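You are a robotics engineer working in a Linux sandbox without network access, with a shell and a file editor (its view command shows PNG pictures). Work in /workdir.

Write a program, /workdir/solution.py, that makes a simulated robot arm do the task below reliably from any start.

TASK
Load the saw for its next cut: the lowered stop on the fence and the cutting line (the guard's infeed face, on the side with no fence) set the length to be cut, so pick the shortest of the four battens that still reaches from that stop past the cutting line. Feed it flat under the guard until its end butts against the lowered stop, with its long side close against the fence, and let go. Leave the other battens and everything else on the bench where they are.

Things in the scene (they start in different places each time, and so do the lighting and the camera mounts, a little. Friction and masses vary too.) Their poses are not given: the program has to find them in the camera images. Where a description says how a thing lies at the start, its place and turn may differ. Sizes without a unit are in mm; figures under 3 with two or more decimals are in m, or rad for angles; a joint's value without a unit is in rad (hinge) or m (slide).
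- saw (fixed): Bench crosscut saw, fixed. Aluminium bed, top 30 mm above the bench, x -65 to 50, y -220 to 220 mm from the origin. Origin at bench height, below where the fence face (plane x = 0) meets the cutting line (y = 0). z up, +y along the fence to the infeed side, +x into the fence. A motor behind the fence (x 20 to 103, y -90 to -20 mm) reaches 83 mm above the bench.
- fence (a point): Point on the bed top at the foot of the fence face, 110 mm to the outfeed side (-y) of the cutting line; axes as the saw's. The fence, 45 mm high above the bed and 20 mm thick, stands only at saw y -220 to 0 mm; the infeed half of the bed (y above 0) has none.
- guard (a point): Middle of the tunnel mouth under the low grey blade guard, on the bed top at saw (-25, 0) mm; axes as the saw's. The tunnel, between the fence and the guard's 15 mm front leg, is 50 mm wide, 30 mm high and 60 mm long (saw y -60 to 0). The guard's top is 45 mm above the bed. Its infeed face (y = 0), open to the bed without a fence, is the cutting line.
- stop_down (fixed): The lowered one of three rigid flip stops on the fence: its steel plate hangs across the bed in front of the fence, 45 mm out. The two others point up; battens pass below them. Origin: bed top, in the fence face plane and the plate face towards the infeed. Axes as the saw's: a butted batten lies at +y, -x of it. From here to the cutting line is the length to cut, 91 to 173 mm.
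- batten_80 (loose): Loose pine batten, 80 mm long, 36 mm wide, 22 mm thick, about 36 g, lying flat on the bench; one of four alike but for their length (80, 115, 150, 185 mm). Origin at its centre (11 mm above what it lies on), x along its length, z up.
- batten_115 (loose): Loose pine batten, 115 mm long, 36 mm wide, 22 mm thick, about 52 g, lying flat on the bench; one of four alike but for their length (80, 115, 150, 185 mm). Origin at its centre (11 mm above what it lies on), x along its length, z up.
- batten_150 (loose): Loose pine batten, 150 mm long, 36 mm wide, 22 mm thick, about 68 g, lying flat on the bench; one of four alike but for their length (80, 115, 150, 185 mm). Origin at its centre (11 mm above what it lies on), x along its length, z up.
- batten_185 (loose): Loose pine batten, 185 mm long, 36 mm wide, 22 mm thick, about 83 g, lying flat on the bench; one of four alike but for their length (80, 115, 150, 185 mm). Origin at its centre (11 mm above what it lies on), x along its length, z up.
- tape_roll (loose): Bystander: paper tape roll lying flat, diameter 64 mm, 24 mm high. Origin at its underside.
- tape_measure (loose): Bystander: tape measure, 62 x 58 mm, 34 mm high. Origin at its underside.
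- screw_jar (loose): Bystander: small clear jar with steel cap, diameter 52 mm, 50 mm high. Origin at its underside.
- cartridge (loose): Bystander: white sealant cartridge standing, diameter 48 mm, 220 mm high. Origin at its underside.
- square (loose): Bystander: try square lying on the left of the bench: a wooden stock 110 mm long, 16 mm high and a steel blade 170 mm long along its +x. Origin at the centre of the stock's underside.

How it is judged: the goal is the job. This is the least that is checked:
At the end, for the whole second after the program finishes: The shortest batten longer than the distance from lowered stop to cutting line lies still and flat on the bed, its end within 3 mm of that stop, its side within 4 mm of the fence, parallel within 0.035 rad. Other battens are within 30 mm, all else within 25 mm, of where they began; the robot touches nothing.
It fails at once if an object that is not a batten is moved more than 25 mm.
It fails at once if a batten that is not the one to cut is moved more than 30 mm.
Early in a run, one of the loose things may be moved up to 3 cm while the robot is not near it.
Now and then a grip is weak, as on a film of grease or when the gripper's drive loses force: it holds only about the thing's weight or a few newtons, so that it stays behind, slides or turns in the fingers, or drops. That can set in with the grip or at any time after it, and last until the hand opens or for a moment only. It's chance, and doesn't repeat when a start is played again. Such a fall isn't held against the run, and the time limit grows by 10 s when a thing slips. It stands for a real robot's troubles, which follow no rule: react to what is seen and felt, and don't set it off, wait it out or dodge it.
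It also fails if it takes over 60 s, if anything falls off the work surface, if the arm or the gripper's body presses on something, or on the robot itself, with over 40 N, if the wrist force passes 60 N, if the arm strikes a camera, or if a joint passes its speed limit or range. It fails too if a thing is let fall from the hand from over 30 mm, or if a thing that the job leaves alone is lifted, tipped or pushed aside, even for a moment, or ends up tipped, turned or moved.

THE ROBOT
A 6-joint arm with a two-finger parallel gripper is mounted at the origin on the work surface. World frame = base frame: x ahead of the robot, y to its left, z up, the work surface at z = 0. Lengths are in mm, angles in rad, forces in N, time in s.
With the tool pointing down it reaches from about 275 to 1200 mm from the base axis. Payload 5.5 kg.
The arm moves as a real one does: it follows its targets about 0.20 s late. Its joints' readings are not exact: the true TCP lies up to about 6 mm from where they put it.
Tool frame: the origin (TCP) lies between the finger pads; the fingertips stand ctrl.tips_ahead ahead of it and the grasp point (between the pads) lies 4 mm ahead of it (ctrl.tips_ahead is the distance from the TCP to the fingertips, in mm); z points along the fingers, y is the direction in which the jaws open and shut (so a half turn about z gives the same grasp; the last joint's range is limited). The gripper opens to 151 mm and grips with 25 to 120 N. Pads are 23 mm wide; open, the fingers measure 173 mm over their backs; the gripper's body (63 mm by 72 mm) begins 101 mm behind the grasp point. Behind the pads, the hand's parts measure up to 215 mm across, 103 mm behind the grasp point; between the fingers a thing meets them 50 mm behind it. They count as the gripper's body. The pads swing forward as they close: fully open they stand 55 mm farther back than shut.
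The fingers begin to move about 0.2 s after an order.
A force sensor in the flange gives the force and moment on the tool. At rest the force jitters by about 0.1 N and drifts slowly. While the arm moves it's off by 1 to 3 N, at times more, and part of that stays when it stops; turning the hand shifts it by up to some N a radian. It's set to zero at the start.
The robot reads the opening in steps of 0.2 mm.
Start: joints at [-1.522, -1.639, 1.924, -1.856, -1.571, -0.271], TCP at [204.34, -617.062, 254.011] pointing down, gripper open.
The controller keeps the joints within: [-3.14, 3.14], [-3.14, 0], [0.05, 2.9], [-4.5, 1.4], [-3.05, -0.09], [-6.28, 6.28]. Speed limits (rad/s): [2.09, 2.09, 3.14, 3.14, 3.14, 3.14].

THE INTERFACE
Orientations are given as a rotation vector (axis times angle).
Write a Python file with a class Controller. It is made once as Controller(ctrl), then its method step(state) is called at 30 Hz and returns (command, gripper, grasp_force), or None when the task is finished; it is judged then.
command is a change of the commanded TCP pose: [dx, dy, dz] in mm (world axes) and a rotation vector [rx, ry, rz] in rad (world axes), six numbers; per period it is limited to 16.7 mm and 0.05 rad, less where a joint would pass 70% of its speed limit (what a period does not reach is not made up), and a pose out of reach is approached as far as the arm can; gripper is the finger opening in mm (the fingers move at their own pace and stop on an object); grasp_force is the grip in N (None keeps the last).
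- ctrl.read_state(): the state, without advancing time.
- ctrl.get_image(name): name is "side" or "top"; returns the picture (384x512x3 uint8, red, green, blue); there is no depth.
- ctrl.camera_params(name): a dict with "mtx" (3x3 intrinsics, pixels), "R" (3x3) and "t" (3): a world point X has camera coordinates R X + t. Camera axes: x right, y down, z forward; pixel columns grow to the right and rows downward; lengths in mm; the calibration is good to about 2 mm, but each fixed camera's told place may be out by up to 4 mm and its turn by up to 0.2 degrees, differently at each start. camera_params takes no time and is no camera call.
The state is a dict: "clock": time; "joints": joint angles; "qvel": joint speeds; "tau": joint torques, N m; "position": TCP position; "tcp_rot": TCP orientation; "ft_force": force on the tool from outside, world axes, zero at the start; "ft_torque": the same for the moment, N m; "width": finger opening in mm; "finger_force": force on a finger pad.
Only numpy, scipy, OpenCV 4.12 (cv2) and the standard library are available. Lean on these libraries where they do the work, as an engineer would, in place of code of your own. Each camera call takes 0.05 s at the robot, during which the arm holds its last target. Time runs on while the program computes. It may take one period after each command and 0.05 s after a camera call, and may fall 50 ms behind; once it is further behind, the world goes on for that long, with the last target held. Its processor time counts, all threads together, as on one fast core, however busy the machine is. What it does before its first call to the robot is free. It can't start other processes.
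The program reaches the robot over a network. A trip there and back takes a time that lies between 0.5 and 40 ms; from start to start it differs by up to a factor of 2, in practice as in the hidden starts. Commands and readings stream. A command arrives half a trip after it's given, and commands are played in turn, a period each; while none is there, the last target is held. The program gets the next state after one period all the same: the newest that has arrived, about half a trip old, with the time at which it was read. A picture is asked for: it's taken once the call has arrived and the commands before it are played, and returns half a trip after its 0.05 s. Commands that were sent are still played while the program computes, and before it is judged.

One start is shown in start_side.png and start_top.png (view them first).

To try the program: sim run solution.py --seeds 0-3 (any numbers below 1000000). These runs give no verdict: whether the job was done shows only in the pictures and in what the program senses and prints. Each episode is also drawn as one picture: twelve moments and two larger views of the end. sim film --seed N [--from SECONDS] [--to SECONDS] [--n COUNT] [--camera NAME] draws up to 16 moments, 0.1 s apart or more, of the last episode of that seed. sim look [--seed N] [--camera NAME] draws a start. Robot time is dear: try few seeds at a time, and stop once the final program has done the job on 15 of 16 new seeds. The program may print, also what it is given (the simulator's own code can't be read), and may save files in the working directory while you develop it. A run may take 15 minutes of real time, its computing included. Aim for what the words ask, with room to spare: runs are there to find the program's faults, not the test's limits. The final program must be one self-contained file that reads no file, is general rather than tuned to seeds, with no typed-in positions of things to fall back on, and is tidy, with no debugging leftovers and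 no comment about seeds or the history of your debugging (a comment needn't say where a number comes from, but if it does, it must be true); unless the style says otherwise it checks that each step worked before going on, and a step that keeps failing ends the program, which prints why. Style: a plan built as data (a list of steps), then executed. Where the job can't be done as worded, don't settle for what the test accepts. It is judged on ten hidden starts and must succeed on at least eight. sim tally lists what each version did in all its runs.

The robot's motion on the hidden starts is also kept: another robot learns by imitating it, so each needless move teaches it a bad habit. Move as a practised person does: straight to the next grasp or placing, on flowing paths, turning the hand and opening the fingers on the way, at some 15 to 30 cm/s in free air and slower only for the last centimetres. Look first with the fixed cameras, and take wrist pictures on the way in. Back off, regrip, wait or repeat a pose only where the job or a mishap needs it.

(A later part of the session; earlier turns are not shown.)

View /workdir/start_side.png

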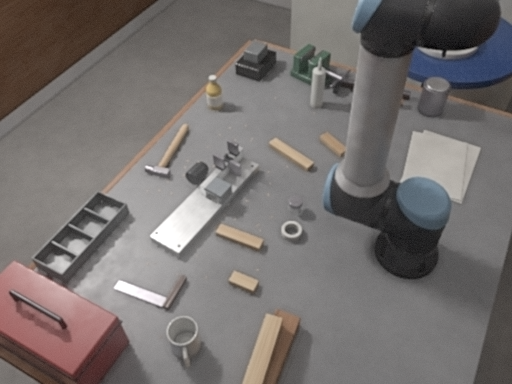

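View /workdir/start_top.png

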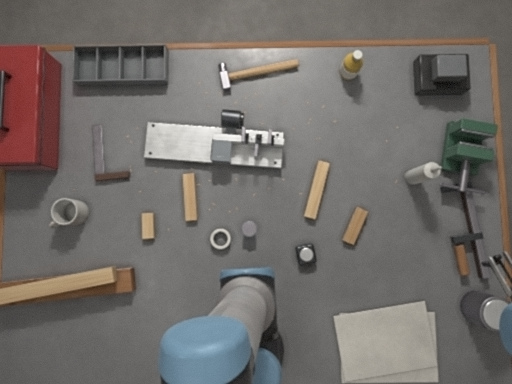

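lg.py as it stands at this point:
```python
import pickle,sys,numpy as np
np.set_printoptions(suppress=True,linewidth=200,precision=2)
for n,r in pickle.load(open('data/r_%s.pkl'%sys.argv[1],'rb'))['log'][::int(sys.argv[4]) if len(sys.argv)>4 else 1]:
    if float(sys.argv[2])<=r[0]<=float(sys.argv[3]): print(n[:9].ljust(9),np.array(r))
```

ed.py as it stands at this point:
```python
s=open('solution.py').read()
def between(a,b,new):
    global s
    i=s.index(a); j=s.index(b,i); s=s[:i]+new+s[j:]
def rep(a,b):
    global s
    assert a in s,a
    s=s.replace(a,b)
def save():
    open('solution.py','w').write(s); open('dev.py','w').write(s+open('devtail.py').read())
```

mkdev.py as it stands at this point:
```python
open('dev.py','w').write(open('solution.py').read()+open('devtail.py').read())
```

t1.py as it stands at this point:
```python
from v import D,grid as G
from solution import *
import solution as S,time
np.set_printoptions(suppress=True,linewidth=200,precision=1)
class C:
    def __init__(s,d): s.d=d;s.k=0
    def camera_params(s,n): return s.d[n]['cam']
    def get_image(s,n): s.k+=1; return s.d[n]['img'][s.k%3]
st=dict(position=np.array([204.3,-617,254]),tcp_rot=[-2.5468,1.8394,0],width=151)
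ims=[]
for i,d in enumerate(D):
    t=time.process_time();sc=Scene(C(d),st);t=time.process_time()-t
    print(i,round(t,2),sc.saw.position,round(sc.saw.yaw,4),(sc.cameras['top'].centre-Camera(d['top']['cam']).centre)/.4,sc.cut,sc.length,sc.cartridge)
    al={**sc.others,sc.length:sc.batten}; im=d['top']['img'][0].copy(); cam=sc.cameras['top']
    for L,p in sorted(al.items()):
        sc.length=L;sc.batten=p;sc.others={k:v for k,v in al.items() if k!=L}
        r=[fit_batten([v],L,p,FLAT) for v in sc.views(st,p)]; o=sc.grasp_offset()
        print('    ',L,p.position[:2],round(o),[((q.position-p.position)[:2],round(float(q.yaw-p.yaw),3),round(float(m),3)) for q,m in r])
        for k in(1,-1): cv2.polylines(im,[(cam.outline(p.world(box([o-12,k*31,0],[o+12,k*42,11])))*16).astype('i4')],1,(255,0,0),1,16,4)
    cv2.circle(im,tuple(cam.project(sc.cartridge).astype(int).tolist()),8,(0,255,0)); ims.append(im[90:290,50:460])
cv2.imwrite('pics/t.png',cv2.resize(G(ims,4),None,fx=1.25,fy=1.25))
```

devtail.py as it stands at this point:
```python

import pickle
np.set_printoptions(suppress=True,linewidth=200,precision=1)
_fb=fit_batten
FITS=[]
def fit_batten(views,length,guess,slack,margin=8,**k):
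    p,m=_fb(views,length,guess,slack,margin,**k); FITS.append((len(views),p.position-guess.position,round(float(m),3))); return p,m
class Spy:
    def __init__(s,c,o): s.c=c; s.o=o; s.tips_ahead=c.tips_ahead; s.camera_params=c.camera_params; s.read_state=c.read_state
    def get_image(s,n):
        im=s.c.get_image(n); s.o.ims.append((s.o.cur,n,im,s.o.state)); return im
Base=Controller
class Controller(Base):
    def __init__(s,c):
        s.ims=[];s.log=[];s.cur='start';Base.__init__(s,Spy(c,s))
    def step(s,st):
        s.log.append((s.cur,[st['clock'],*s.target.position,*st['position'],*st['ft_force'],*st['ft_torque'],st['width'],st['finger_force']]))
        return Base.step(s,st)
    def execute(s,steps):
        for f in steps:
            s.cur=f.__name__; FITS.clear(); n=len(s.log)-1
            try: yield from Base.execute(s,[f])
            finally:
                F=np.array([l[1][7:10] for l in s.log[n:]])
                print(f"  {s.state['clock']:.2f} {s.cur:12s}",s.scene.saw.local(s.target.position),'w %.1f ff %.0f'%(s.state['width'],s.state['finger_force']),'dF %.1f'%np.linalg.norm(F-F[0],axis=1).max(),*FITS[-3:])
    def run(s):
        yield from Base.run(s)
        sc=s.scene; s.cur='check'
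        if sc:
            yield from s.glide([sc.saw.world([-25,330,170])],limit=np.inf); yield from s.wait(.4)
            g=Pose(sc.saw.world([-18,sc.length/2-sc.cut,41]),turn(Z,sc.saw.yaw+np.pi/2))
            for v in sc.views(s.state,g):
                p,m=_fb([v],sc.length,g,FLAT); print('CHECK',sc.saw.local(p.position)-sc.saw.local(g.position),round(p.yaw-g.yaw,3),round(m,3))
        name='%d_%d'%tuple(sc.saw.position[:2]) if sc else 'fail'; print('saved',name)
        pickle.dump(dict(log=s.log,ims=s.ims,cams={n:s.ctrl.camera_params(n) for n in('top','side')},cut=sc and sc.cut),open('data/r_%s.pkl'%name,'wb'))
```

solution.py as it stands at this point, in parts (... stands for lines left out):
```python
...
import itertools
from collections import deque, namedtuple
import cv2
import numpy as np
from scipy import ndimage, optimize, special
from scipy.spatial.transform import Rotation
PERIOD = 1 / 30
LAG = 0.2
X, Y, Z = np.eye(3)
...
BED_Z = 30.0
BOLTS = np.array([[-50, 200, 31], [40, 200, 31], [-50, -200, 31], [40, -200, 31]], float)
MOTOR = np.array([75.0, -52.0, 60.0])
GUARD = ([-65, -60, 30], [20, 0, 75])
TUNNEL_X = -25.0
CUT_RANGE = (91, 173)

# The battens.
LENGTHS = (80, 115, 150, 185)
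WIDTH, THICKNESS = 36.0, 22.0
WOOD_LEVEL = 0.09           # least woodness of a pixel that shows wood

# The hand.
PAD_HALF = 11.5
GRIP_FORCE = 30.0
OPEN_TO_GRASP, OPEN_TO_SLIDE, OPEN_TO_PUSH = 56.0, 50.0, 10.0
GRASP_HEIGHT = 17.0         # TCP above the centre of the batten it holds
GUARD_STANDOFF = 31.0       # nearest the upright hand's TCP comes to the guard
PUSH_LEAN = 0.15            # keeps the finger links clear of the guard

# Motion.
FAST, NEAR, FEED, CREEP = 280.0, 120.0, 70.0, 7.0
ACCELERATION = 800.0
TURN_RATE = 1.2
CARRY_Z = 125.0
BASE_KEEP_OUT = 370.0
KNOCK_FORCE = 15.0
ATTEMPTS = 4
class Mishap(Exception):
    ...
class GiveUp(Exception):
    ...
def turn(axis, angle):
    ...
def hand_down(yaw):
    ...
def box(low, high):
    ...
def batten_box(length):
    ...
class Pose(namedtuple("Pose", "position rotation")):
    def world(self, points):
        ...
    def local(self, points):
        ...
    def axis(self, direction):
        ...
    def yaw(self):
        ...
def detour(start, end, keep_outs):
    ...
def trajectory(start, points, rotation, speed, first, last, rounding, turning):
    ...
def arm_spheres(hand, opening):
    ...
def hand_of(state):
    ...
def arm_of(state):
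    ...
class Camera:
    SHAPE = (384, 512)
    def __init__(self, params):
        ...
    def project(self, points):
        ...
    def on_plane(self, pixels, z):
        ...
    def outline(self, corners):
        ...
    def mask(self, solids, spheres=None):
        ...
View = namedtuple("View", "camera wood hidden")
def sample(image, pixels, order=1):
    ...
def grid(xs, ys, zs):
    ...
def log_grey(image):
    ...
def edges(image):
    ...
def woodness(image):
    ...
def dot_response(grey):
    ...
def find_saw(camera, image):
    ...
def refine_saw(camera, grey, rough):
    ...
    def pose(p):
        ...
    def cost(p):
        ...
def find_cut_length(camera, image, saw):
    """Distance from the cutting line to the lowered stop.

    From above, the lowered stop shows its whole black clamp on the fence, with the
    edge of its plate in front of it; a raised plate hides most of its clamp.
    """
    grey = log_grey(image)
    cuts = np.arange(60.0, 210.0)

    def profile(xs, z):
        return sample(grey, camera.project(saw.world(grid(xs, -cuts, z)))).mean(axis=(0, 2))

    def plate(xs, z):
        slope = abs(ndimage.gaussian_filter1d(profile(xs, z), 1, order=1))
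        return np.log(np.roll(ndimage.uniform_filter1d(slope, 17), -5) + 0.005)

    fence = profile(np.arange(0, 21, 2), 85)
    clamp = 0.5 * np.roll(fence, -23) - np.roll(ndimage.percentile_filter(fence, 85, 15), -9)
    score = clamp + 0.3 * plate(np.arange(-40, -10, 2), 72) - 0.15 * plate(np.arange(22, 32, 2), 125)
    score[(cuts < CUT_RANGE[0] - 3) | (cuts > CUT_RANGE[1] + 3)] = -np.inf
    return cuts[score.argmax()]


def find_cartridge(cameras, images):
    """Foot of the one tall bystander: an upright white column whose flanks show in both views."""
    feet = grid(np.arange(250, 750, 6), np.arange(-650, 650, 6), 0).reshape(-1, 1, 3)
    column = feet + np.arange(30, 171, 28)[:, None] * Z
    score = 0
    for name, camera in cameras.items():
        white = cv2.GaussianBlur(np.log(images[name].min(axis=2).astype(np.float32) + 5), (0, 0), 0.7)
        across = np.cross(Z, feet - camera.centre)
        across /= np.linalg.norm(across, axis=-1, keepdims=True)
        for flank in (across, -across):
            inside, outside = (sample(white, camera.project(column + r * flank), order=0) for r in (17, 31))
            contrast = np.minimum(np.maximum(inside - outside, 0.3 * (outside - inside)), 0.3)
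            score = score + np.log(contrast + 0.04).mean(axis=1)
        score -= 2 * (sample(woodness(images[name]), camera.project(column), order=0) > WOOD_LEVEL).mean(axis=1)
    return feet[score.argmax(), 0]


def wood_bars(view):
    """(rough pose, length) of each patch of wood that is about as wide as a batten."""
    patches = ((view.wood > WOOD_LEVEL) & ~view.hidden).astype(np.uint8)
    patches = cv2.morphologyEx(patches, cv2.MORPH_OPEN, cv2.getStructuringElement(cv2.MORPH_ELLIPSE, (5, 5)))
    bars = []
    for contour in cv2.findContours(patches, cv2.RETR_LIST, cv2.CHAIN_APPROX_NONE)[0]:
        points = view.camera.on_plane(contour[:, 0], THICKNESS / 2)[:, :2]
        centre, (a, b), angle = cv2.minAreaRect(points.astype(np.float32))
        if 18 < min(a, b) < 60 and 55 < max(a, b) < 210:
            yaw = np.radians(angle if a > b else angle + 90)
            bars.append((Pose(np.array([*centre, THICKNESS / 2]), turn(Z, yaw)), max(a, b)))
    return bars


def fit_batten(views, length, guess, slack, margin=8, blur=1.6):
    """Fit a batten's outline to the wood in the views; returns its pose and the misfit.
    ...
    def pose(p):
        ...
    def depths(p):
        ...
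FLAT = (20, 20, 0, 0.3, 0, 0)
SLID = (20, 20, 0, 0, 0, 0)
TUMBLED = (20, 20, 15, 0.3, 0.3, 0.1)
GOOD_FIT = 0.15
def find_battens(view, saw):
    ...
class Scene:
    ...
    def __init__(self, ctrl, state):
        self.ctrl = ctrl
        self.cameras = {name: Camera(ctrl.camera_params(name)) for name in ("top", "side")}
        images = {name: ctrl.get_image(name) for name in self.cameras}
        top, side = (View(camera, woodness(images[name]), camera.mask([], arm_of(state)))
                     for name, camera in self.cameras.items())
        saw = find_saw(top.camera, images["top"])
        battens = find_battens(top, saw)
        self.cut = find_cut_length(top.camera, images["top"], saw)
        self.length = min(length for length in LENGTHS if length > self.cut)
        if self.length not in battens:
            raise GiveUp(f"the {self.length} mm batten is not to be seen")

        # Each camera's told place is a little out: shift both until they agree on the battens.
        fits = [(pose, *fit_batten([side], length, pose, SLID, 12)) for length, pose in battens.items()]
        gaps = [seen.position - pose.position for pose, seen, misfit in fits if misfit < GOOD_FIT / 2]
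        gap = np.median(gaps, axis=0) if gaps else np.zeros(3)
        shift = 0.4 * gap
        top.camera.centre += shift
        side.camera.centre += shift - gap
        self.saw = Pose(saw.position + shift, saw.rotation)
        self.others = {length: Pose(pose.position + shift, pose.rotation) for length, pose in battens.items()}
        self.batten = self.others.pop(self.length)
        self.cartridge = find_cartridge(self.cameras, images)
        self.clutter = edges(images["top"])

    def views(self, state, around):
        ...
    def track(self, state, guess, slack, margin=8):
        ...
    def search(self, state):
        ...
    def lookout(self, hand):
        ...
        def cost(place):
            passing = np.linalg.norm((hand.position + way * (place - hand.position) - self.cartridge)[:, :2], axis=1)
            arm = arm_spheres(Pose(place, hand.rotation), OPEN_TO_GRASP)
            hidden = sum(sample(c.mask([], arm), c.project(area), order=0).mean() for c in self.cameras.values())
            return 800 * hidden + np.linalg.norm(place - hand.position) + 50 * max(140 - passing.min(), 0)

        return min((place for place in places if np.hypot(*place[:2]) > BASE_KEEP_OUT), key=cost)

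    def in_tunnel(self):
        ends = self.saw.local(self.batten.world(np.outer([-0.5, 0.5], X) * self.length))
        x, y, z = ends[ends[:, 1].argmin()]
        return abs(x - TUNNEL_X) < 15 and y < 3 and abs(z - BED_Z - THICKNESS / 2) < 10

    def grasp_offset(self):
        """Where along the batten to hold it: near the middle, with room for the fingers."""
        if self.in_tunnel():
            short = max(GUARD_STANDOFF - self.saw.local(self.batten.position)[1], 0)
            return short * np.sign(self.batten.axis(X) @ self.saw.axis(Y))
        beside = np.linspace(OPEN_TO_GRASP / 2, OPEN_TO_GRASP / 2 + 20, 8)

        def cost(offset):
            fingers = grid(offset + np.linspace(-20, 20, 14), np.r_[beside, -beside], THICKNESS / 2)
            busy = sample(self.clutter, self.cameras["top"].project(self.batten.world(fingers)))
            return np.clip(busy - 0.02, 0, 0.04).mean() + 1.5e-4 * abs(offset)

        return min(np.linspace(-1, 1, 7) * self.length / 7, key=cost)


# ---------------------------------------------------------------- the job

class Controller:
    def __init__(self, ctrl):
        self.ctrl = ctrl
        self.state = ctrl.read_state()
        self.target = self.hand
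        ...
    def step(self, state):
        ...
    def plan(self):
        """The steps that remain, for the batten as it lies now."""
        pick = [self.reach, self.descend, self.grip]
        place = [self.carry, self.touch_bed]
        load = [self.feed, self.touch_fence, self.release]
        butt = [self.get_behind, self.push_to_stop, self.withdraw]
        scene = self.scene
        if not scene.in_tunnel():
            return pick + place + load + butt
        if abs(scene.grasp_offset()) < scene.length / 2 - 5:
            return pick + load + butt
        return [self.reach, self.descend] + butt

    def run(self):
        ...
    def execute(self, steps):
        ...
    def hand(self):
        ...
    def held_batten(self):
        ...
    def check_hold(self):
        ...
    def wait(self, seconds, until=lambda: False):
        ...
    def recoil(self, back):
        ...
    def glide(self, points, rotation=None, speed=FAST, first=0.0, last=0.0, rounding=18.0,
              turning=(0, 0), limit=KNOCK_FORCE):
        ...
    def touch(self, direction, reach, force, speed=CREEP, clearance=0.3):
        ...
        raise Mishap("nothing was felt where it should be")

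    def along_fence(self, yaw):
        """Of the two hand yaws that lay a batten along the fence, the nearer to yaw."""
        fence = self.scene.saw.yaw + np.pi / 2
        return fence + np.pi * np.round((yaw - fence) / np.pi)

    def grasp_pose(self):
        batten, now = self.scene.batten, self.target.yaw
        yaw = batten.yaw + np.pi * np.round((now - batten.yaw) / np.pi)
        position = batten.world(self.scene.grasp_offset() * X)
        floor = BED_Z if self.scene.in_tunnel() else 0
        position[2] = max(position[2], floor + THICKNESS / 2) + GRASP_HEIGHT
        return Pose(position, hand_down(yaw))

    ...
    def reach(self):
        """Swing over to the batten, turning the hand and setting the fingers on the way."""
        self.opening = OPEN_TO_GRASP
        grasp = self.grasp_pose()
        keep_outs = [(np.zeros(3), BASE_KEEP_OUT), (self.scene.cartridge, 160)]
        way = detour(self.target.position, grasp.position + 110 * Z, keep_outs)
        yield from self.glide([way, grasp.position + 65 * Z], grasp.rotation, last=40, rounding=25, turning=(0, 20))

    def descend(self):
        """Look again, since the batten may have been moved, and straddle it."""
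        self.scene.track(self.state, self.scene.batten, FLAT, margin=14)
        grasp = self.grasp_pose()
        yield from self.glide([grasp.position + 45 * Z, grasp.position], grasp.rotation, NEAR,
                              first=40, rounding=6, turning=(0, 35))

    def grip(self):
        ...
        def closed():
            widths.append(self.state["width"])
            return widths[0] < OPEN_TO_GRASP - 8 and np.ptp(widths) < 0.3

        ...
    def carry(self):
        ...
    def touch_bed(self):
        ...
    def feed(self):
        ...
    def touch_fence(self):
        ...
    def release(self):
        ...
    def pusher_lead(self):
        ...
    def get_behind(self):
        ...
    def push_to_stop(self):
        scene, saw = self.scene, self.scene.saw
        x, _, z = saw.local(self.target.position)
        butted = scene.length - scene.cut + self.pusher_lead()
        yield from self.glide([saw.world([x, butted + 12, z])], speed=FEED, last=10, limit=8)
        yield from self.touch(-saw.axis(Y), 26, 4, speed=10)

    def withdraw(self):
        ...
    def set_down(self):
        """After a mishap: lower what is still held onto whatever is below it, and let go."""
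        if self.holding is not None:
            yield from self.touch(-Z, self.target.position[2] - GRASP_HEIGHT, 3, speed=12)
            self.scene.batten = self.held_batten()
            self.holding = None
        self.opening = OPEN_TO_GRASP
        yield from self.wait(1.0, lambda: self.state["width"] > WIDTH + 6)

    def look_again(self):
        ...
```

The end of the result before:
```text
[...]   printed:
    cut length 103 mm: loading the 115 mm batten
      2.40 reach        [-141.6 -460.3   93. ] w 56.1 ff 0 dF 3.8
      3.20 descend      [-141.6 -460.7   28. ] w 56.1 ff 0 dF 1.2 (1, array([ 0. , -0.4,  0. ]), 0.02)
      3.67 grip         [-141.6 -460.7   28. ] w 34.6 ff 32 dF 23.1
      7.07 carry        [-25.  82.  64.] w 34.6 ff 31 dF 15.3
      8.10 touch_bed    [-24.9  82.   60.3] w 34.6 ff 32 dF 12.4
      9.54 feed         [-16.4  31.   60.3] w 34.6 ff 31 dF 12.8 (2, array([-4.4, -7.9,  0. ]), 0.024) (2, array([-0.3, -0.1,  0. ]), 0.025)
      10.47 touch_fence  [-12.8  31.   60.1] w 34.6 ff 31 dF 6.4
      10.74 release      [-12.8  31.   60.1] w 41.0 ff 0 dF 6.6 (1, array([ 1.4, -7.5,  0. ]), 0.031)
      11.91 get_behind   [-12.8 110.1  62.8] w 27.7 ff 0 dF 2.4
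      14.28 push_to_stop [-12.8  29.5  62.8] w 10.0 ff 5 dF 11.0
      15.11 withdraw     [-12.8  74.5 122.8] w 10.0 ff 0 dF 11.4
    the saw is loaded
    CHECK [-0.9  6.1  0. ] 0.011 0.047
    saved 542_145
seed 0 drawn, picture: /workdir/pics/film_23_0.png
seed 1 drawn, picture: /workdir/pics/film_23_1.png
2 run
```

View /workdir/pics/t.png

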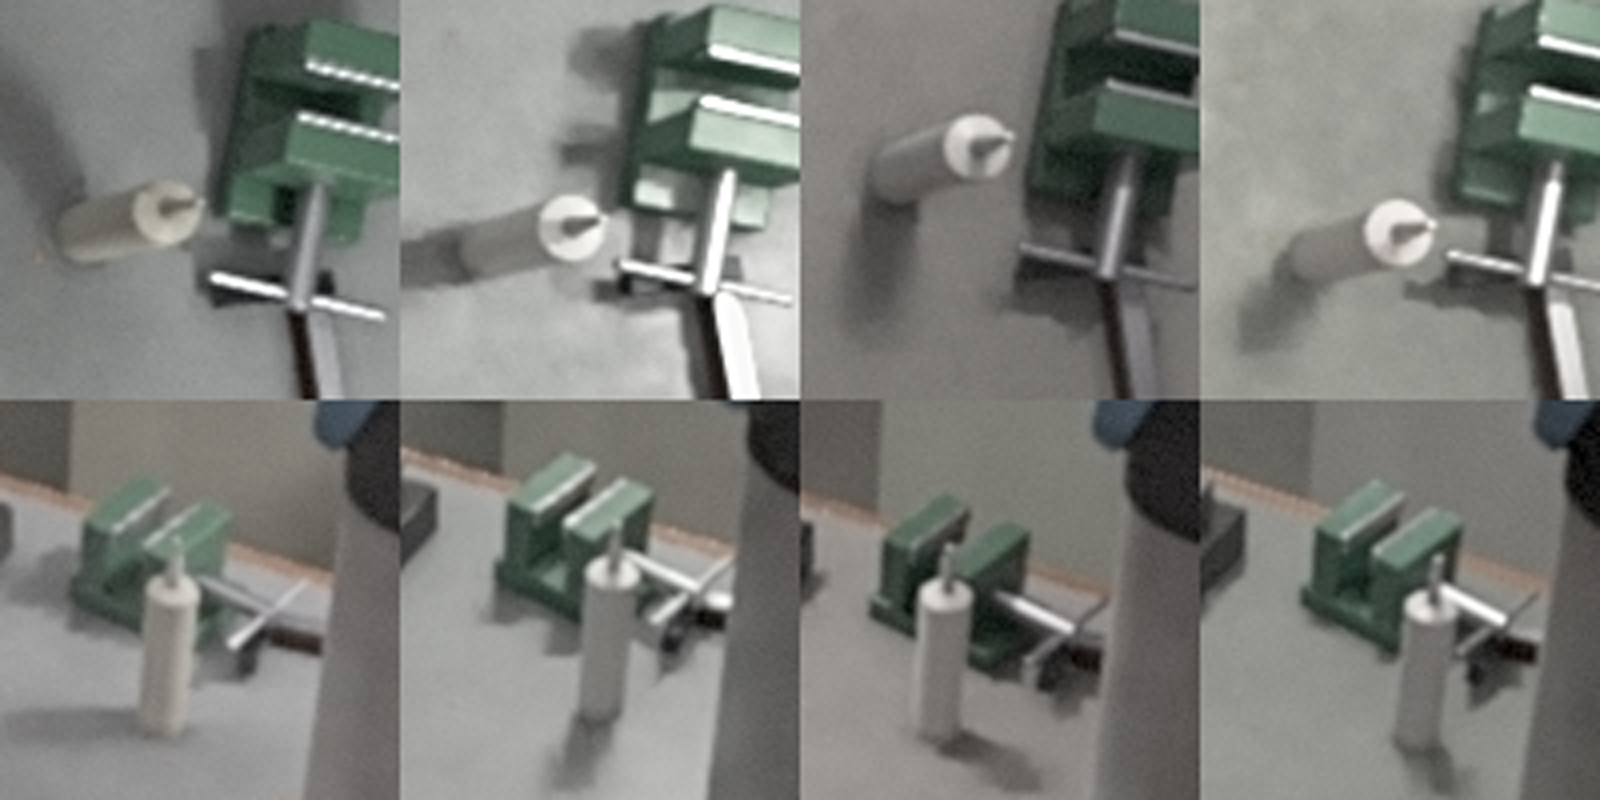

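```bash
cd /workdir; cat > endv.py <<'E'
import sys,pickle; from solution import *
ims=[]
for n in sys.argv[1:]:
    r=pickle.load(open(f'data/r_{n}.pkl','rb')); cam=Camera(r['cams']['top']); T=[i[2] for i in r['ims'] if i[1]=='top']
    saw=find_saw(cam,T[0]); px=cam.project(saw.world(grid(np.arange(40,-70,-1/3),np.arange(40,-190,-1/3),52)[:,:,0])).astype('f4')
    a=cv2.remap(T[-1],px[...,0],px[...,1],cv2.INTER_CUBIC)
    for x in(0,-36): a[(40-x)*3,::6]=(0,0,255)
    L=min(l for l in LENGTHS if l>r['cut'])
    for y in(0,-r['cut'],L-r['cut']): a[::6,int((40-y)*3)]=(255,0,0)
    cv2.putText(a,n,(5,20),0,.6,(255,255,0),2); ims.append(a)
while len(ims)%3: ims.append(ims[0]*0)
cv2.imwrite('pics/end.png',np.vstack([np.hstack(ims[i:i+3]) for i in range(0,len(ims),3)])[...,::-1])
E
python3 endv.py 709_65 542_145; python3 lg.py 542_145 7.8 8.3; python3 lg.py 542_145 10.2 10.8; python3 lg.py 542_145 13.9 14.6
```

View /workdir/pics/end.png

View /workdir/pics/film_23_1.png

```text
touch_bed [  7.8  509.36 223.91  58.87 509.32 223.91  60.27  -0.85  -0.41   0.37   0.02  -0.01  -0.    34.58  30.71]
touch_bed [  7.83 509.36 223.91  58.63 509.29 223.9   60.02  -0.87  -0.37  -0.22   0.03  -0.01  -0.01  34.58  30.71]
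touch_bed [  7.87 509.36 223.91  58.4  509.28 223.92  59.78  -0.7   -0.36  -0.1    0.03  -0.01  -0.    34.58  30.71]
touch_bed [  7.9  509.36 223.91  58.17 509.29 223.91  59.55  -0.7   -0.46  -0.35   0.03  -0.01  -0.01  34.58  30.71]
touch_bed [  7.93 509.36 223.91  57.93 509.32 223.91  59.33  -0.57  -0.44  -0.12   0.03  -0.    -0.01  34.58  30.72]
touch_bed [  7.97 509.36 223.91  57.7  509.31 223.92  59.1   -0.61  -1.24   2.13  -0.07   0.14   0.01  34.58  30.99]
touch_bed [  8.   509.36 223.91  57.47 509.41 223.91  58.96  -1.41  -1.14   4.67  -0.07   0.3    0.03  34.58  31.24]
touch_bed [  8.03 509.36 223.91  57.23 509.51 223.91  58.82  -2.08  -1.55   7.61  -0.04   0.49   0.02  34.58  31.62]
touch_bed [  8.07 509.51 223.91  61.37 509.71 223.95  58.74  -2.64  -0.58  10.73   0.06   0.63  -0.    34.58  31.96]
touch_bed [  8.1  509.51 223.91  60.32 509.95 223.95  58.78  -2.44  -0.87  11.57   0.13   0.59  -0.01  34.58  32.07]
feed      [  8.28 509.71 223.58  60.32 509.46 223.92  59.63  -1.33  -0.3   -0.58   0.03   0.01  -0.01  34.58  30.73]
touch_fen [ 10.21 527.91 174.6   60.32 526.4  174.49  60.27  -0.74  -0.27  -0.44   0.03  -0.02  -0.01  34.58  30.73]
touch_fen [ 10.24 528.14 174.63  60.32 526.65 174.53  60.27  -0.74  -0.32  -0.42   0.03  -0.01  -0.02  34.58  30.73]
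touch_fen [ 10.28 528.37 174.65  60.32 526.87 174.56  60.28  -0.81  -0.54  -1.03   0.04  -0.02  -0.01  34.58  30.73]
touch_fen [ 10.31 528.6  174.68  60.32 527.1  174.56  60.26  -0.9   -0.27  -0.77   0.03  -0.02  -0.02  34.58  30.73]
touch_fen [ 10.34 528.83 174.7   60.32 527.34 174.57  60.26  -2.12  -0.12  -0.17   0.08   0.64  -0.08  34.58  30.74]
touch_fen [ 10.38 529.07 174.72  60.32 527.4  174.59  60.18  -3.88  -0.49   0.21  -0.13   1.16  -0.14  34.58  30.8 ]
touch_fen [ 10.41 529.3  174.75  60.32 527.46 174.58  60.09  -5.16  -0.65   0.76  -0.19   1.63  -0.17  34.58  30.85]
touch_fen [ 10.44 525.82 174.41  60.09 527.54 174.6   60.    -6.2   -1.     1.4   -0.28   2.13  -0.23  34.58  30.9 ]
touch_fen [ 10.47 526.86 174.52  60.09 527.58 174.6   59.9   -6.91  -0.83   0.92  -0.3    2.39  -0.27  34.58  30.93]
release   [ 10.51 526.86 174.52  60.09 527.49 174.59  59.86  -4.2   -0.73   0.26  -0.25   1.46  -0.16  34.58  30.82]
release   [ 10.61 526.86 174.52  60.09 527.28 174.56  60.01  -0.71  -0.    -0.74   0.03   0.04  -0.01  34.58  30.75]
release   [ 10.64 526.86 174.52  60.09 527.21 174.54  60.03  -0.63  -0.49  -0.59   0.04  -0.02  -0.01  34.58  30.76]
release   [ 10.68 526.86 174.52  60.09 527.16 174.54  60.07  -0.83  -0.23  -0.67   0.04  -0.01  -0.02  34.58  30.76]
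release   [ 10.71 526.86 174.52  60.09 527.06 174.52  60.07  -0.6   -0.13  -0.51   0.04  -0.    -0.01  36.04   2.03]
release   [ 10.74 526.86 174.52  60.09 527.03 174.53  60.07  -0.36  -0.31   0.29   0.03  -0.01  -0.01  40.95   0.  ]
get_behin [ 10.78 526.82 174.95  60.1  527.01 174.54  60.11  -0.63  -0.43  -0.07   0.03  -0.01  -0.    46.23   0.  ]
push_to_s [ 13.91 526.97 173.49  62.82 526.77 175.55  62.83  -0.8    0.7    0.39   0.57   0.05  -0.02  10.01   0.09]
push_to_s [ 13.94 527.01 173.16  62.82 526.78 175.2   62.82  -0.91   0.86   0.13   0.57   0.06  -0.02  10.01   0.09]
push_to_s [ 13.97 527.04 172.83  62.82 526.82 174.89  62.82  -0.47   0.69   0.82   0.57   0.05  -0.02  10.01   0.09]
push_to_s [ 14.01 527.08 172.5   62.82 526.85 174.56  62.83  -0.68   0.77   0.51   0.57   0.04  -0.01  10.01   0.09]
push_to_s [ 14.04 527.11 172.16  62.82 526.87 174.22  62.81  -0.76   0.69   1.03   0.56   0.06  -0.02  10.01   0.09]
push_to_s [ 14.07 527.15 171.83  62.82 526.93 173.9   62.82  -0.86   1.26   0.96   0.57   0.05  -0.02  10.01   0.09]
push_to_s [ 14.11 527.18 171.5   62.82 526.91 173.58  62.79  -0.86   0.59   1.03   0.56   0.05  -0.02  10.01   0.09]
push_to_s [ 14.14 527.22 171.17  62.82 527.   173.22  62.82  -1.21   0.83   0.89   0.56   0.04  -0.01  10.01   0.09]
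push_to_s [ 14.18 527.25 170.84  62.82 527.03 172.94  62.83  -1.17   3.31   1.25   1.49   0.23  -0.04  10.01   1.35]
push_to_s [ 14.21 527.29 170.51  62.82 527.05 172.74  62.81  -1.8    6.28   1.99   2.57   0.44  -0.06  10.01   2.8 ]
push_to_s [ 14.24 526.86 174.53  62.81 527.05 172.62  62.79  -2.37   9.25   2.67   3.56   0.67  -0.09  10.01   4.17]
push_to_s [ 14.28 527.02 173.04  62.81 527.07 172.54  62.81  -2.92  10.63   3.01   4.22   0.84  -0.11  10.01   5.16]
withdraw  [ 14.31 526.97 173.49  62.81 527.02 172.69  62.78  -2.34   8.32   2.8    3.29   0.72  -0.1   10.01   3.81]
withdraw  [ 14.34 526.83 174.8   62.83 527.03 172.8   62.8   -2.47   6.63   2.19   2.67   0.57  -0.08  10.01   2.97]
withdraw  [ 14.38 526.6  176.99  62.86 526.99 172.92  62.79  -2.09   4.54   1.81   1.95   0.43  -0.07  10.01   2.  ]
withdraw  [ 14.41 526.28 180.05  62.94 526.97 173.12  62.81  -1.5    1.63   0.79   0.86   0.19  -0.05  10.01   0.6 ]
withdraw  [ 14.44 525.86 183.99  63.17 526.92 173.53  62.82  -1.28  -0.08  -0.02   0.37   0.03  -0.02  10.01   0.  ]
withdraw  [ 14.47 525.36 188.7   63.85 526.88 174.4   62.86  -1.05  -0.06   0.37   0.34   0.03  -0.02  10.01   0.  ]
withdraw  [ 14.51 524.9  193.09  65.33 526.66 175.84  62.87  -0.64  -0.06   0.17   0.33   0.04  -0.01  10.01   0.  ]
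withdraw  [ 14.54 524.52 196.65  67.81 526.51 177.83  63.    -0.54  -0.09   0.68   0.35   0.02  -0.01  10.01   0.  ]
withdraw  [ 14.57 524.22 199.54  71.44 526.25 180.34  63.28  -0.88   0.17   0.28   0.4    0.03  -0.02  10.01   0.  ]
```

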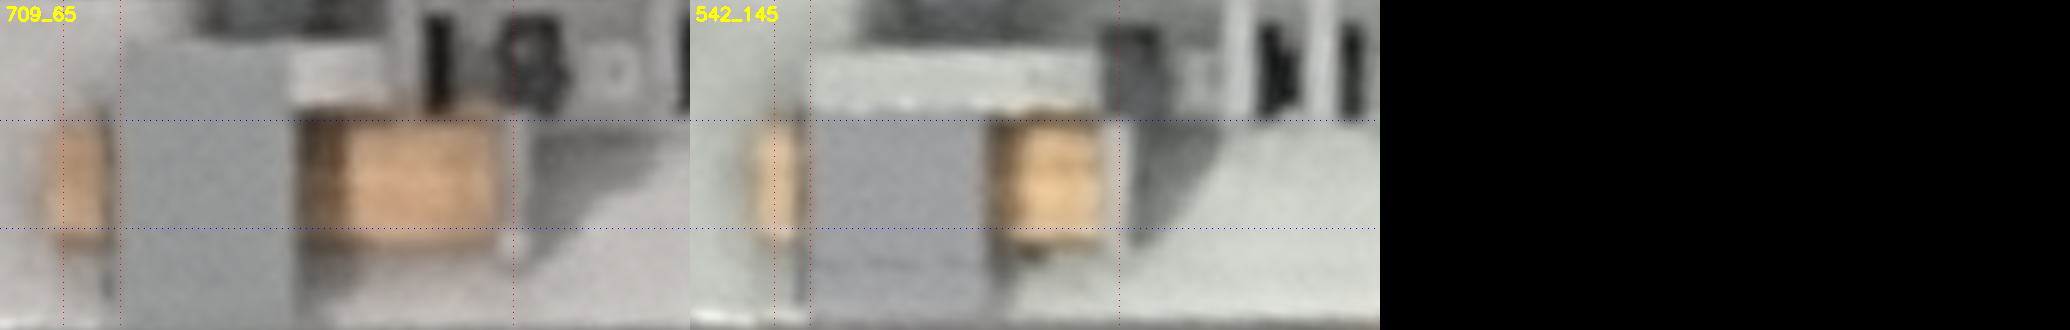

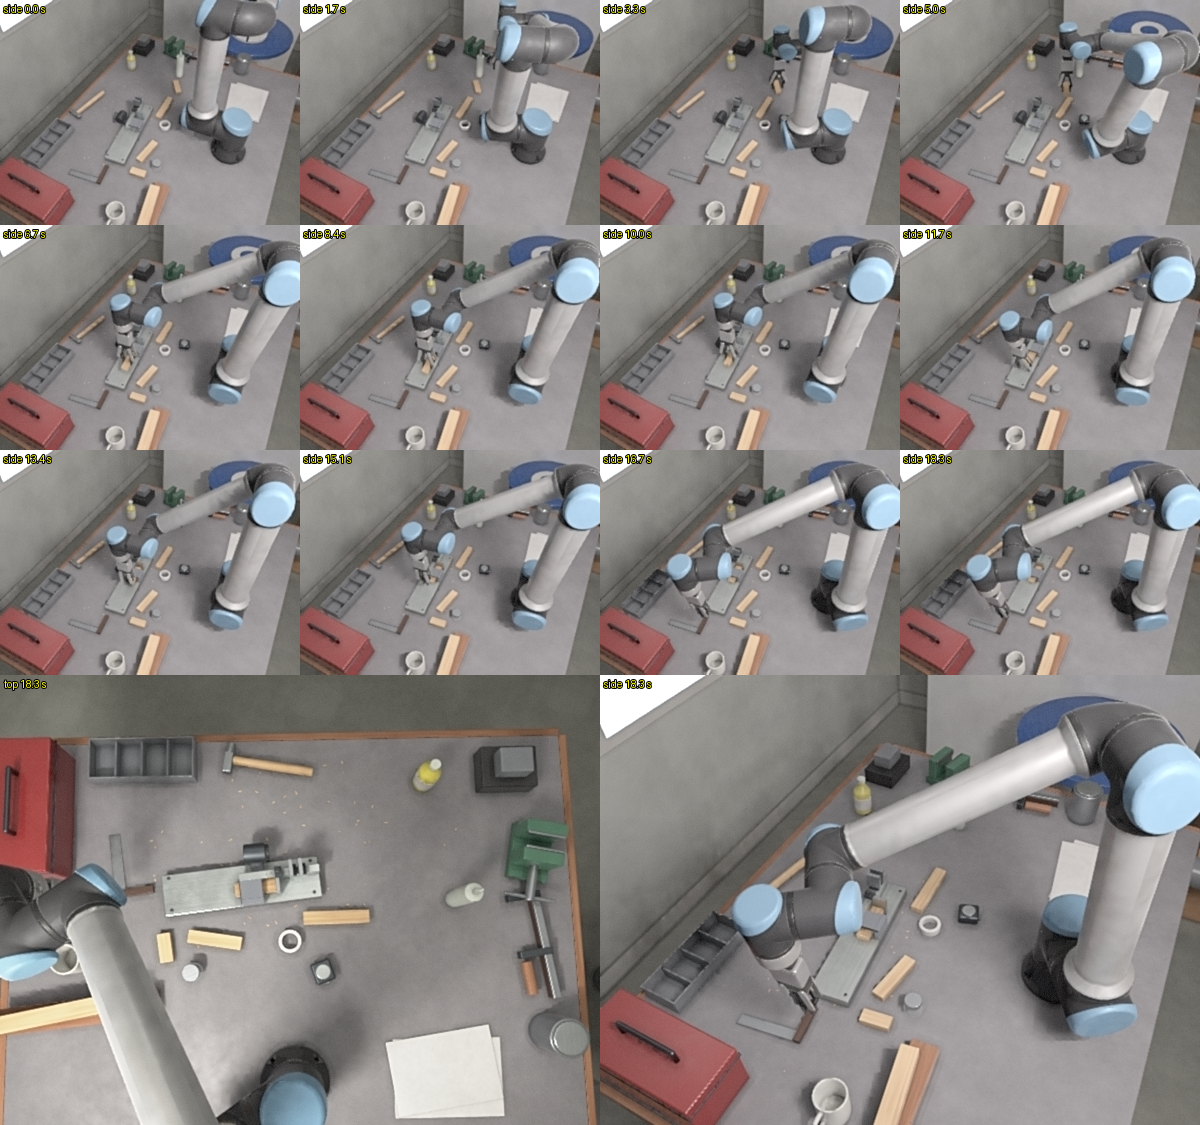

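```bash
cd /workdir; python3 - <<'E'
from ed import *
rep("np.roll(fence, -23) - np.roll(ndimage.percentile_filter(fence, 85, 15), -9)","np.roll(fence, -26) - np.roll(ndimage.percentile_filter(fence, 85, 15), -12)")
between('def find_cartridge','def wood_bars','''def find_cartridge(cameras, images):
    """Foot of the one tall bystander: a white column whose flanks and bright shoulder show in both views."""
    feet = grid(np.arange(250, 750, 5), np.arange(-650, 650, 5), 0).reshape(-1, 1, 3)
    ring = turn(Z, np.linspace(0, 2 * np.pi, 8, endpoint=False)[:, None]).apply(X)
    whites = {name: cv2.GaussianBlur(np.log(image.min(axis=2).astype(np.float32) + 5), (0, 0), 0.7)
              for name, image in images.items()}

    def contrasts(centres, outward):
        for name, camera in cameras.items():
            normals = outward(camera)
            normals = normals / np.linalg.norm(normals, axis=-1, keepdims=True)
            inside, outside = (sample(whites[name], camera.project(centres + r * normals), 0) for r in (17, 31))
            yield inside - outside

    def evidence(contrast):
        return np.log(np.clip(contrast, 0, 0.3) + 0.04).mean(axis=1)

    score = sum(evidence(c) for c in contrasts(feet + 180 * Z, lambda camera: ring))
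    likely = np.argsort(score)[-500:]
    feet, score = feet[likely], score[likely]
    column = feet + np.arange(30, 171, 20)[:, None] * Z
    for up in (Z, -Z):
        flanks = contrasts(column, lambda camera: np.cross(up, feet - camera.centre))
        score += 0.5 * sum(evidence(abs(c)) for c in flanks)
    return feet[score.argmax(), 0]


''')
between('    def grasp_offset','# ---------------------------------------------------------------- the job','''    def choose_grasp(self):
        """Offset along the batten and jaw opening: near the middle, with room for the fingers."""
        if self.in_tunnel():
            short = max(GUARD_STANDOFF - self.saw.local(self.batten.position)[1], 0)
            return short * np.sign(self.batten.axis(X) @ self.saw.axis(Y)), OPEN_TO_GRASP[-1]
        beside = np.r_[-62:-39:2, 40:63:2]

        def risk(grasp):
            offset, opening = grasp
            fingers = grid(offset + np.linspace(-18, 18, 13), beside, THICKNESS / 2)
            edge = sample(self.clutter, self.cameras["top"].project(self.batten.world(fingers)))
            occupied = np.clip((np.percentile(edge, 80, axis=(0, 2)) - 0.02) / 0.04, 0, 1)
            on_neighbour = occupied * special.ndtr((opening / 2 + FINGER_THICKNESS - abs(beside)) / AIM_ERROR)
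            on_batten = 2 * special.ndtr((WIDTH - opening) / 2 / AIM_ERROR)
            return on_neighbour.max() + on_batten + 1e-3 * abs(offset)

        return min(itertools.product(np.linspace(-1, 1, 9) * self.length / 6, OPEN_TO_GRASP), key=risk)


''')
rep('OPEN_TO_GRASP, OPEN_TO_SLIDE, OPEN_TO_PUSH = 56.0, 50.0, 10.0','OPEN_TO_GRASP = (54.0, 57.0, 60.0, 63.0, 66.0)\nOPEN_TO_SLIDE, OPEN_TO_PUSH = 50.0, 10.0\nAIM_ERROR = 4.0             # spread of the hand\'s place about where the cameras aim it')
rep('PAD_HALF = 11.5','PAD_HALF, FINGER_THICKNESS = 11.5, 11.0')
rep('hand.rotation), OPEN_TO_GRASP)','hand.rotation), OPEN_TO_SLIDE)')
rep('edges(images["top"])','edges(images["top"]) * ~top.camera.mask([self.batten.world(batten_box(self.length))])')
rep('scene.grasp_offset()) <','scene.choose_grasp()[0]) <')
rep('''    def grasp_pose(self):
''','''    def aim(self):
        """Set the fingers for the batten as it lies, and return the pose that grasps it."""
        offset, self.opening = self.scene.choose_grasp()
''')
rep('self.scene.grasp_offset() * X','offset * X'); rep('self.grasp_pose()','self.aim()')
rep('''        self.opening = OPEN_TO_GRASP
        grasp''','        grasp')
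rep('widths[0] < OPEN_TO_GRASP - 8 and','widths[0] < OPEN_TO_GRASP[0] - 4 and len(widths) == 4 and')
rep('''        self.opening = OPEN_TO_GRASP
        yield from self.wait''','''        self.opening = max(self.opening, OPEN_TO_SLIDE)
        yield from self.wait''')
rep('280.0, 120.0, 70.0, 7.0','280.0, 120.0, 80.0, 11.0')
rep('''last=10, limit=8)
        yield from self.touch(-saw.axis(Y), 26, 4, speed=10)''','''last=15, limit=8)
        yield from self.touch(-saw.axis(Y), 26, 4, speed=15)''')
rep('butted + 12','butted + 11')
save()
E
python3 - <<'E'
t=open('/workdir/t1.py').read()
t=t.replace("o=sc.grasp_offset()","o,w=sc.choose_grasp()").replace("print('    ',L,","print('    ','%d:%d/%d'%(L,o,w),")
open('/workdir/t1.py','w').write(t)
t=open('/workdir/devtail.py').read()
t=t.replace("                print(f\"  {","""                c=[l[1] for l in s.log[n:] if l[1][14]>0.01]
                if c and s.cur=='grip': FITS.append('first touch w %.0f'%c[0][13])
                if c and s.cur=='push_to_stop': FITS.append('end err %.1f'%(s.scene.saw.local(c[0][4:7])[1]-s.pusher_lead()-s.scene.length/2-s.scene.saw.local(s.scene.batten.position)[1])); FITS.append('stop err %.1f'%(s.scene.saw.local(s.target.position)[1]-s.pusher_lead()-s.scene.length+s.scene.cut))
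                print(f\"  {""")
open('/workdir/devtail.py','w').write(t)
E
python3 t1.py | awk '/^[0-9]/{print ""; printf "%s |",$0} /^ /{printf " %s",$1}'; python3 mkdev.py; echo; sim run dev.py --seeds 2-7
```

```text

0 0.63 [709.7  65.4   0. ] -0.1187 [-9.7  3.6  0. ] 127.0 150 [ 525. -510.    0.] | 80:-13/54 115:0/54 150:-6/57 185:-7/54
1 0.41 [542.8 145.    0. ] 0.1054 [ 0.3 -7.6  0. ] 101.0 115 [ 485. -450.    0.] | 80:0/54 115:0/66 150:-12/66 185:23/60
2 0.55 [570.1 -36.8   0. ] 0.0208 [ 0.9 -1.7  0. ] 164.0 185 [ 515. -485.    0.] | 80:0/54 115:0/54 150:-25/57 185:0/66
3 0.46 [701.2  -5.8   0. ] -0.1041 [2.2 5.2 0. ] 98.0 115 [ 555. -465.    0.] | 80:0/54 115:-4/66 150:6/54 185:0/66
4 0.52 [532.8  46.1   0. ] -0.0968 [4.  5.2 0. ] 130.0 150 [ 470. -515.    0.] | 80:0/54 115:0/54 150:0/54 185:-15/54
5 0.58 [615.3  18.5   0. ] -0.056 [1.6 1.6 0. ] 126.0 150 [ 500. -510.    0.] | 80:3/54 115:0/54 150:0/54 185:7/54
6 0.48 [624.6  32.7   0. ] -0.0638 [4.2 2.5 0. ] 168.0 185 [ 495. -495.    0.] | 80:13/60 115:0/54 150:-25/54 185:0/54
7 0.45 [645.6 -22.4   0. ] -0.0271 [3.7 1.  0. ] 134.0 150 [ 525. -510.    0.] | 80:0/54 115:0/66 150:25/60 185:30/54
8 0.66 [676.9 172.    0. ] 0.0667 [-2.9 -5.8  0. ] 132.0 150 [ 535. -505.    0.] | 80:6/54 115:-4/66 150:25/60 185:-30/54
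9 0.48 [678.2 -27.2   0. ] 0.0647 [-6.7 11.1  0. ] 93.0 115 [ 505. -480.    0.] | 80:3/60 115:0/66 150:0/66 185:-15/54
10 0.5 [579.4 108.8   0. ] -0.1116 [ 8.3 -0.6  0. ] 168.0 185 [ 485. -500.    0.] | 80:3/54 115:-19/57 150:-25/54 185:0/54
11 0.53 [583.9 -95.1   0. ] -0.0869 [-4.   6.3  0. ] 127.0 150 [ 515. -455.    0.] | 80:10/54 115:-4/66 150:6/54 185:7/54
12 0.49 [710.5  14.9   0. ] -0.0803 [2.2 1.2 0. ] 101.0 115 [ 515. -495.    0.] | 80:0/54 115:0/54 150:0/54 185:0/54
13 0.43 [663.3  51.3   0. ] -0.0579 [-6.4  0.1  0. ] 92.0 115 [ 535. -445.    0.] | 80:3/57 115:0/54 150:0/54 185:15/66
14 0.68 [650.3 -49.8   0. ] 0.0887 [ 4.1 -3.9  0. ] 130.0 150 [ 655. -120.    0.] | 80:-13/54 115:19/54 150:0/66 185:0/66
15 0.33 [673.9 124.8   0. ] -0.1071 [-3.5 -0.6  0. ] 126.0 150 [ 500. -500.    0.] | 80:-6/57 115:0/66 150:0/66 185:0/66
seed 2: ran (17.82 s, 0.3 s of it while the program computed)
  peaks (forces smoothed over 0.04 s; joint_speed as a share of its limit): {'wrist_N': 18.48, 'joint_speed': 0.37}
  printed:
    cut length 130 mm: loading the 150 mm batten
      2.02 reach        [-174.  -446.3   93. ] w 54.1 ff 0 dF 2.2
      2.96 descend      [-167.1 -416.6   28. ] w 57.0 ff 0 dF 1.8 (1, array([ 9.8, 29.2,  0. ]), 0.026) (1, array([-0.1, -0.3,  0. ]), 0.024)
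      3.46 grip         [-167.1 -416.6   28. ] w 34.6 ff 32 dF 44.1 first touch w 35
      6.79 carry        [-25.   99.5  64. ] w 34.6 ff 31 dF 14.9
      7.56 touch_bed    [-24.7  99.5  60.3] w 34.6 ff 33 dF 22.3
      9.16 feed         [-24.8  31.   60.3] w 34.6 ff 31 dF 23.1 (2, array([ 2.4, -3.2,  0. ]), 0.017)
      9.76 touch_fence  [-22.1  31.1  60.2] w 34.6 ff 31 dF 8.8
      10.03 release      [-22.1  31.1  60.2] w 41.0 ff 0 dF 8.1 (1, array([-1.8, -1.1,  0. ]), 0.016)
      11.32 get_behind   [-22.1 134.   62.8] w 27.7 ff 0 dF 2.9
      13.69 push_to_stop [-22.1  33.4  62.8] w 10.0 ff 8 dF 16.8 end err -0.8 stop err -1.3
      14.53 withdraw     [-22.1  78.4 122.8] w 10.0 ff 0 dF 17.7
    the saw is loaded
    CHECK [-1.1 -0.8  0. ] 0.003 0.024
    CHECK [ 10.2 -23.2   0. ] -0.167 0.088
    saved 532_46
seed 3: ran (17.96 s, 0.36 s of it while the program computed)
  peaks (forces smoothed over 0.04 s; joint_speed as a share of its limit): {'wrist_N': 17.49, 'joint_speed': 0.29}
  printed:
    cut length 164 mm: loading the 185 mm batten
      2.45 reach        [-150.2 -275.7   93. ] w 66.1 ff 0 dF 2.5
      3.32 descend      [-149.8 -275.5   28. ] w 66.1 ff 0 dF 1.5 (2, array([0.4, 0.1, 0. ]), 0.015)
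      3.85 grip         [-149.8 -275.5   28. ] w 34.6 ff 32 dF 10.9 first touch w 38
      6.75 carry        [-25.  117.2  64. ] w 34.6 ff 31 dF 14.2
      7.52 touch_bed    [-25.  117.2  60.1] w 34.6 ff 33 dF 20.8
      9.32 feed         [-17.8  31.   60.1] w 34.6 ff 31 dF 21.6 (2, array([-4.3, -2.1,  0. ]), 0.029)
      9.85 touch_fence  [-15.7  31.2  60. ] w 34.6 ff 31 dF 6.7
      10.12 release      [-15.7  31.2  60. ] w 41.0 ff 0 dF 6.9 (1, array([-1.3,  0.4,  0. ]), 0.026)
      11.52 get_behind   [-15.7 153.1  62.6] w 27.7 ff 0 dF 2.3
      13.85 push_to_stop [-15.7  38.2  62.6] w 10.0 ff 8 dF 17.2 end err 3.9 stop err 2.6
      14.68 withdraw     [-15.7  83.2 122.6] w 10.0 ff 0 dF 17.8
    the saw is loaded
    CHECK [-1.1 -4.   0. ] 0.0 0.02
    CHECK [  4.2 -13.2   0. ] -0.041 0.101
    saved 570_-36
seed 4: ran (16.75 s, 0.3 s of it while the program computed)
  peaks (forces smoothed over 0.04 s; joint_speed as a share of its limit): {'wrist_N': 12.66, 'joint_speed': 0.31}
  printed:
    cut length 98 mm: loading the 115 mm batten
      2.25 reach        [-267.8 -365.9   93. ] w 66.1 ff 0 dF 2.7
      3.05 descend      [-269.6 -360.8   28. ] w 66.1 ff 0 dF 1.7 (1, array([1., 1., 0.]), 0.024)
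      3.58 grip         [-269.6 -360.8   28. ] w 34.6 ff 32 dF 11.8 first touch w 38
      6.78 carry        [-25.   82.1  64. ] w 34.6 ff 31 dF 13.4
      7.52 touch_bed    [-24.9  82.1  60.6] w 34.6 ff 33 dF 15.0
      8.88 feed         [-14.6  31.   60.6] w 34.6 ff 31 dF 15.9 (1, array([-8.9, -6.5,  0. ]), 0.051) (1, array([ 0.6, -1.4,  0. ]), 0.053)
      9.41 touch_fence  [-12.5  31.1  60.5] w 34.6 ff 31 dF 7.4
      9.68 release      [-12.5  31.1  60.5] w 41.0 ff 0 dF 7.2 (1, array([-2.9, -8.1,  0. ]), 0.037) (1, array([ 0.3, -1.4,  0. ]), 0.033)
      10.81 get_behind   [-12.5 108.   63.1] w 27.7 ff 0 dF 2.6
      12.68 push_to_stop [-12.5  33.3  63. ] w 10.0 ff 7 dF 15.3 end err 3.7 stop err 1.7
      13.51 withdraw     [-12.5  78.3 123. ] w 10.0 ff 0 dF 16.3
    the saw is loaded
    CHECK [ 0.8 -0.6  0. ] 0.002 0.048
    saved 701_-5
seed 5: ran (17.67 s, 0.33 s of it while the program computed)
  peaks (forces smoothed over 0.04 s; joint_speed as a share of its limit): {'wrist_N': 13.59, 'joint_speed': 0.27}
  printed:
    cut length 126 mm: loading the 150 mm batten
      2.42 reach        [-163.3 -357.2   93. ] w 54.1 ff 0 dF 4.3
      3.27 descend      [-168.3 -356.6   28. ] w 54.1 ff 0 dF 1.6 (2, array([1.2, 1. , 0. ]), 0.014)
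      3.74 grip         [-168.3 -356.6   28. ] w 34.6 ff 32 dF 11.7 first touch w 42
      6.88 carry        [-25.  100.3  64. ] w 34.6 ff 31 dF 15.3
      7.61 touch_bed    [-25.  100.3  60.4] w 34.6 ff 32 dF 16.6
      9.14 feed         [-19.   31.   60.4] w 34.6 ff 31 dF 17.5 (1, array([-3.1,  2.6,  0. ]), 0.041)
      9.88 touch_fence  [-14.7  31.1  60.3] w 34.6 ff 31 dF 7.5
      10.14 release      [-14.7  31.1  60.3] w 41.0 ff 0 dF 7.7 (1, array([0.2, 1.9, 0. ]), 0.033)
      11.44 get_behind   [-14.7 136.3  62.9] w 27.7 ff 0 dF 2.5
      13.57 push_to_stop [-14.7  40.2  62.9] w 10.0 ff 6 dF 12.5 end err 1.4 stop err 1.5
      14.41 withdraw     [-14.7  85.2 122.9] w 10.0 ff 0 dF 14.1
    the saw is loaded
    CHECK [ 0.8 -1.1  0. ] 0.009 0.025
    CHECK [  5.1 -13.8   0. ] -0.007 0.144
    saved 615_18
seed 6: ran (17.41 s, 0.23 s of it while the program computed)
  peaks (forces smoothed over 0.04 s; joint_speed as a share of its limit): {'wrist_N': 14.11, 'joint_speed': 0.47}
  printed:
    cut length 134 mm: loading the 150 mm batten
      2.32 reach        [-305.5 -250.    93. ] w 63.0 ff 0 dF 4.4
      3.18 descend      [-305.1 -250.4   28. ] w 57.0 ff 0 dF 1.9 (2, array([ 0.2, -0.5,  0. ]), 0.012)
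      3.68 grip         [-305.1 -250.4   28. ] w 34.6 ff 31 dF 40.3 first touch w 40
      6.75 carry        [-25.  124.5  64. ] w 34.6 ff 30 dF 17.4
      7.45 touch_bed    [-25.  124.5  60.8] w 34.6 ff 32 dF 14.4
      9.34 feed         [-18.5  31.   60.8] w 34.6 ff 30 dF 15.0 (2, array([-3.7, -5.4,  0. ]), 0.038)
      9.94 touch_fence  [-15.8  31.2  60.6] w 34.6 ff 30 dF 6.9
      10.21 release      [-15.8  31.2  60.6] w 41.0 ff 0 dF 6.0 (1, array([-2.6, -5.5,  0. ]), 0.055)
      11.34 get_behind   [-15.8 104.8  63.3] w 27.7 ff 0 dF 2.7
      13.28 push_to_stop [-15.8  31.3  63.3] w 10.0 ff 8 dF 14.9 end err 4.1 stop err 0.7
      14.11 withdraw     [-15.8  76.3 123.3] w 10.0 ff 0 dF 16.1
    the saw is loaded
    CHECK [ 0.1 -4.1  0. ] 0.004 0.018
    CHECK [ 13.8 -21.7   0. ] -0.214 0.076
    saved 645_-22
seed 7: ran (19.22 s, 0.29 s of it while the program computed)
  peaks (forces smoothed over 0.04 s; joint_speed as a share of its limit): {'wrist_N': 14.95, 'joint_speed': 0.37}
  printed:
    cut length 168 mm: loading the 185 mm batten
      4.48 reach        [-245.9  279.2   93. ] w 54.1 ff 0 dF 2.1
      5.45 descend      [-224.9  288.7   28. ] w 60.1 ff 0 dF 2.6 (2, array([21.3,  8.3,  0. ]), 0.027) (2, array([ 0.2, -0.2,  0. ]), 0.02)
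      5.95 grip         [-224.9  288.7   28. ] w 34.6 ff 32 dF 13.4 first touch w 35
      8.28 carry        [-25.  117.4  64. ] w 34.6 ff 30 dF 15.4
      9.02 touch_bed    [-25.  117.5  60.4] w 34.6 ff 32 dF 18.6
      10.78 feed         [-15.6  31.   60.4] w 34.6 ff 30 dF 19.4 (1, array([-6.5, -1.6,  0. ]), 0.03)
      11.15 touch_fence  [-15.4  31.7  60.2] w 34.6 ff 31 dF 6.8
      11.42 release      [-15.4  31.7  60.2] w 41.0 ff 0 dF 7.6 (1, array([-3.3, -2.4,  0. ]), 0.024)
      12.78 get_behind   [-15.4 150.1  62.9] w 27.7 ff 0 dF 2.6
      15.08 push_to_stop [-15.4  34.8  62.9] w 10.0 ff 7 dF 13.9 end err 1.5 stop err 3.2
      15.92 withdraw     [-15.4  79.8 122.9] w 10.0 ff 0 dF 16.3
    the saw is loaded
    CHECK [-0.1 -0.3  0. ] 0.006 0.032
    CHECK [ 3.5 -4.6  0. ] -0.042 0.062
    saved 624_32
seed 2 drawn, picture: /workdir/pics/film_29_2.png
seed 3 drawn, picture: /workdir/pics/film_29_3.png
seed 4 drawn, picture: /workdir/pics/film_29_4.png
seed 5 drawn, picture: /workdir/pics/film_29_5.png
seed 6 drawn, picture: /workdir/pics/film_29_6.png
seed 7 drawn, picture: /workdir/pics/film_29_7.png
6 run
```

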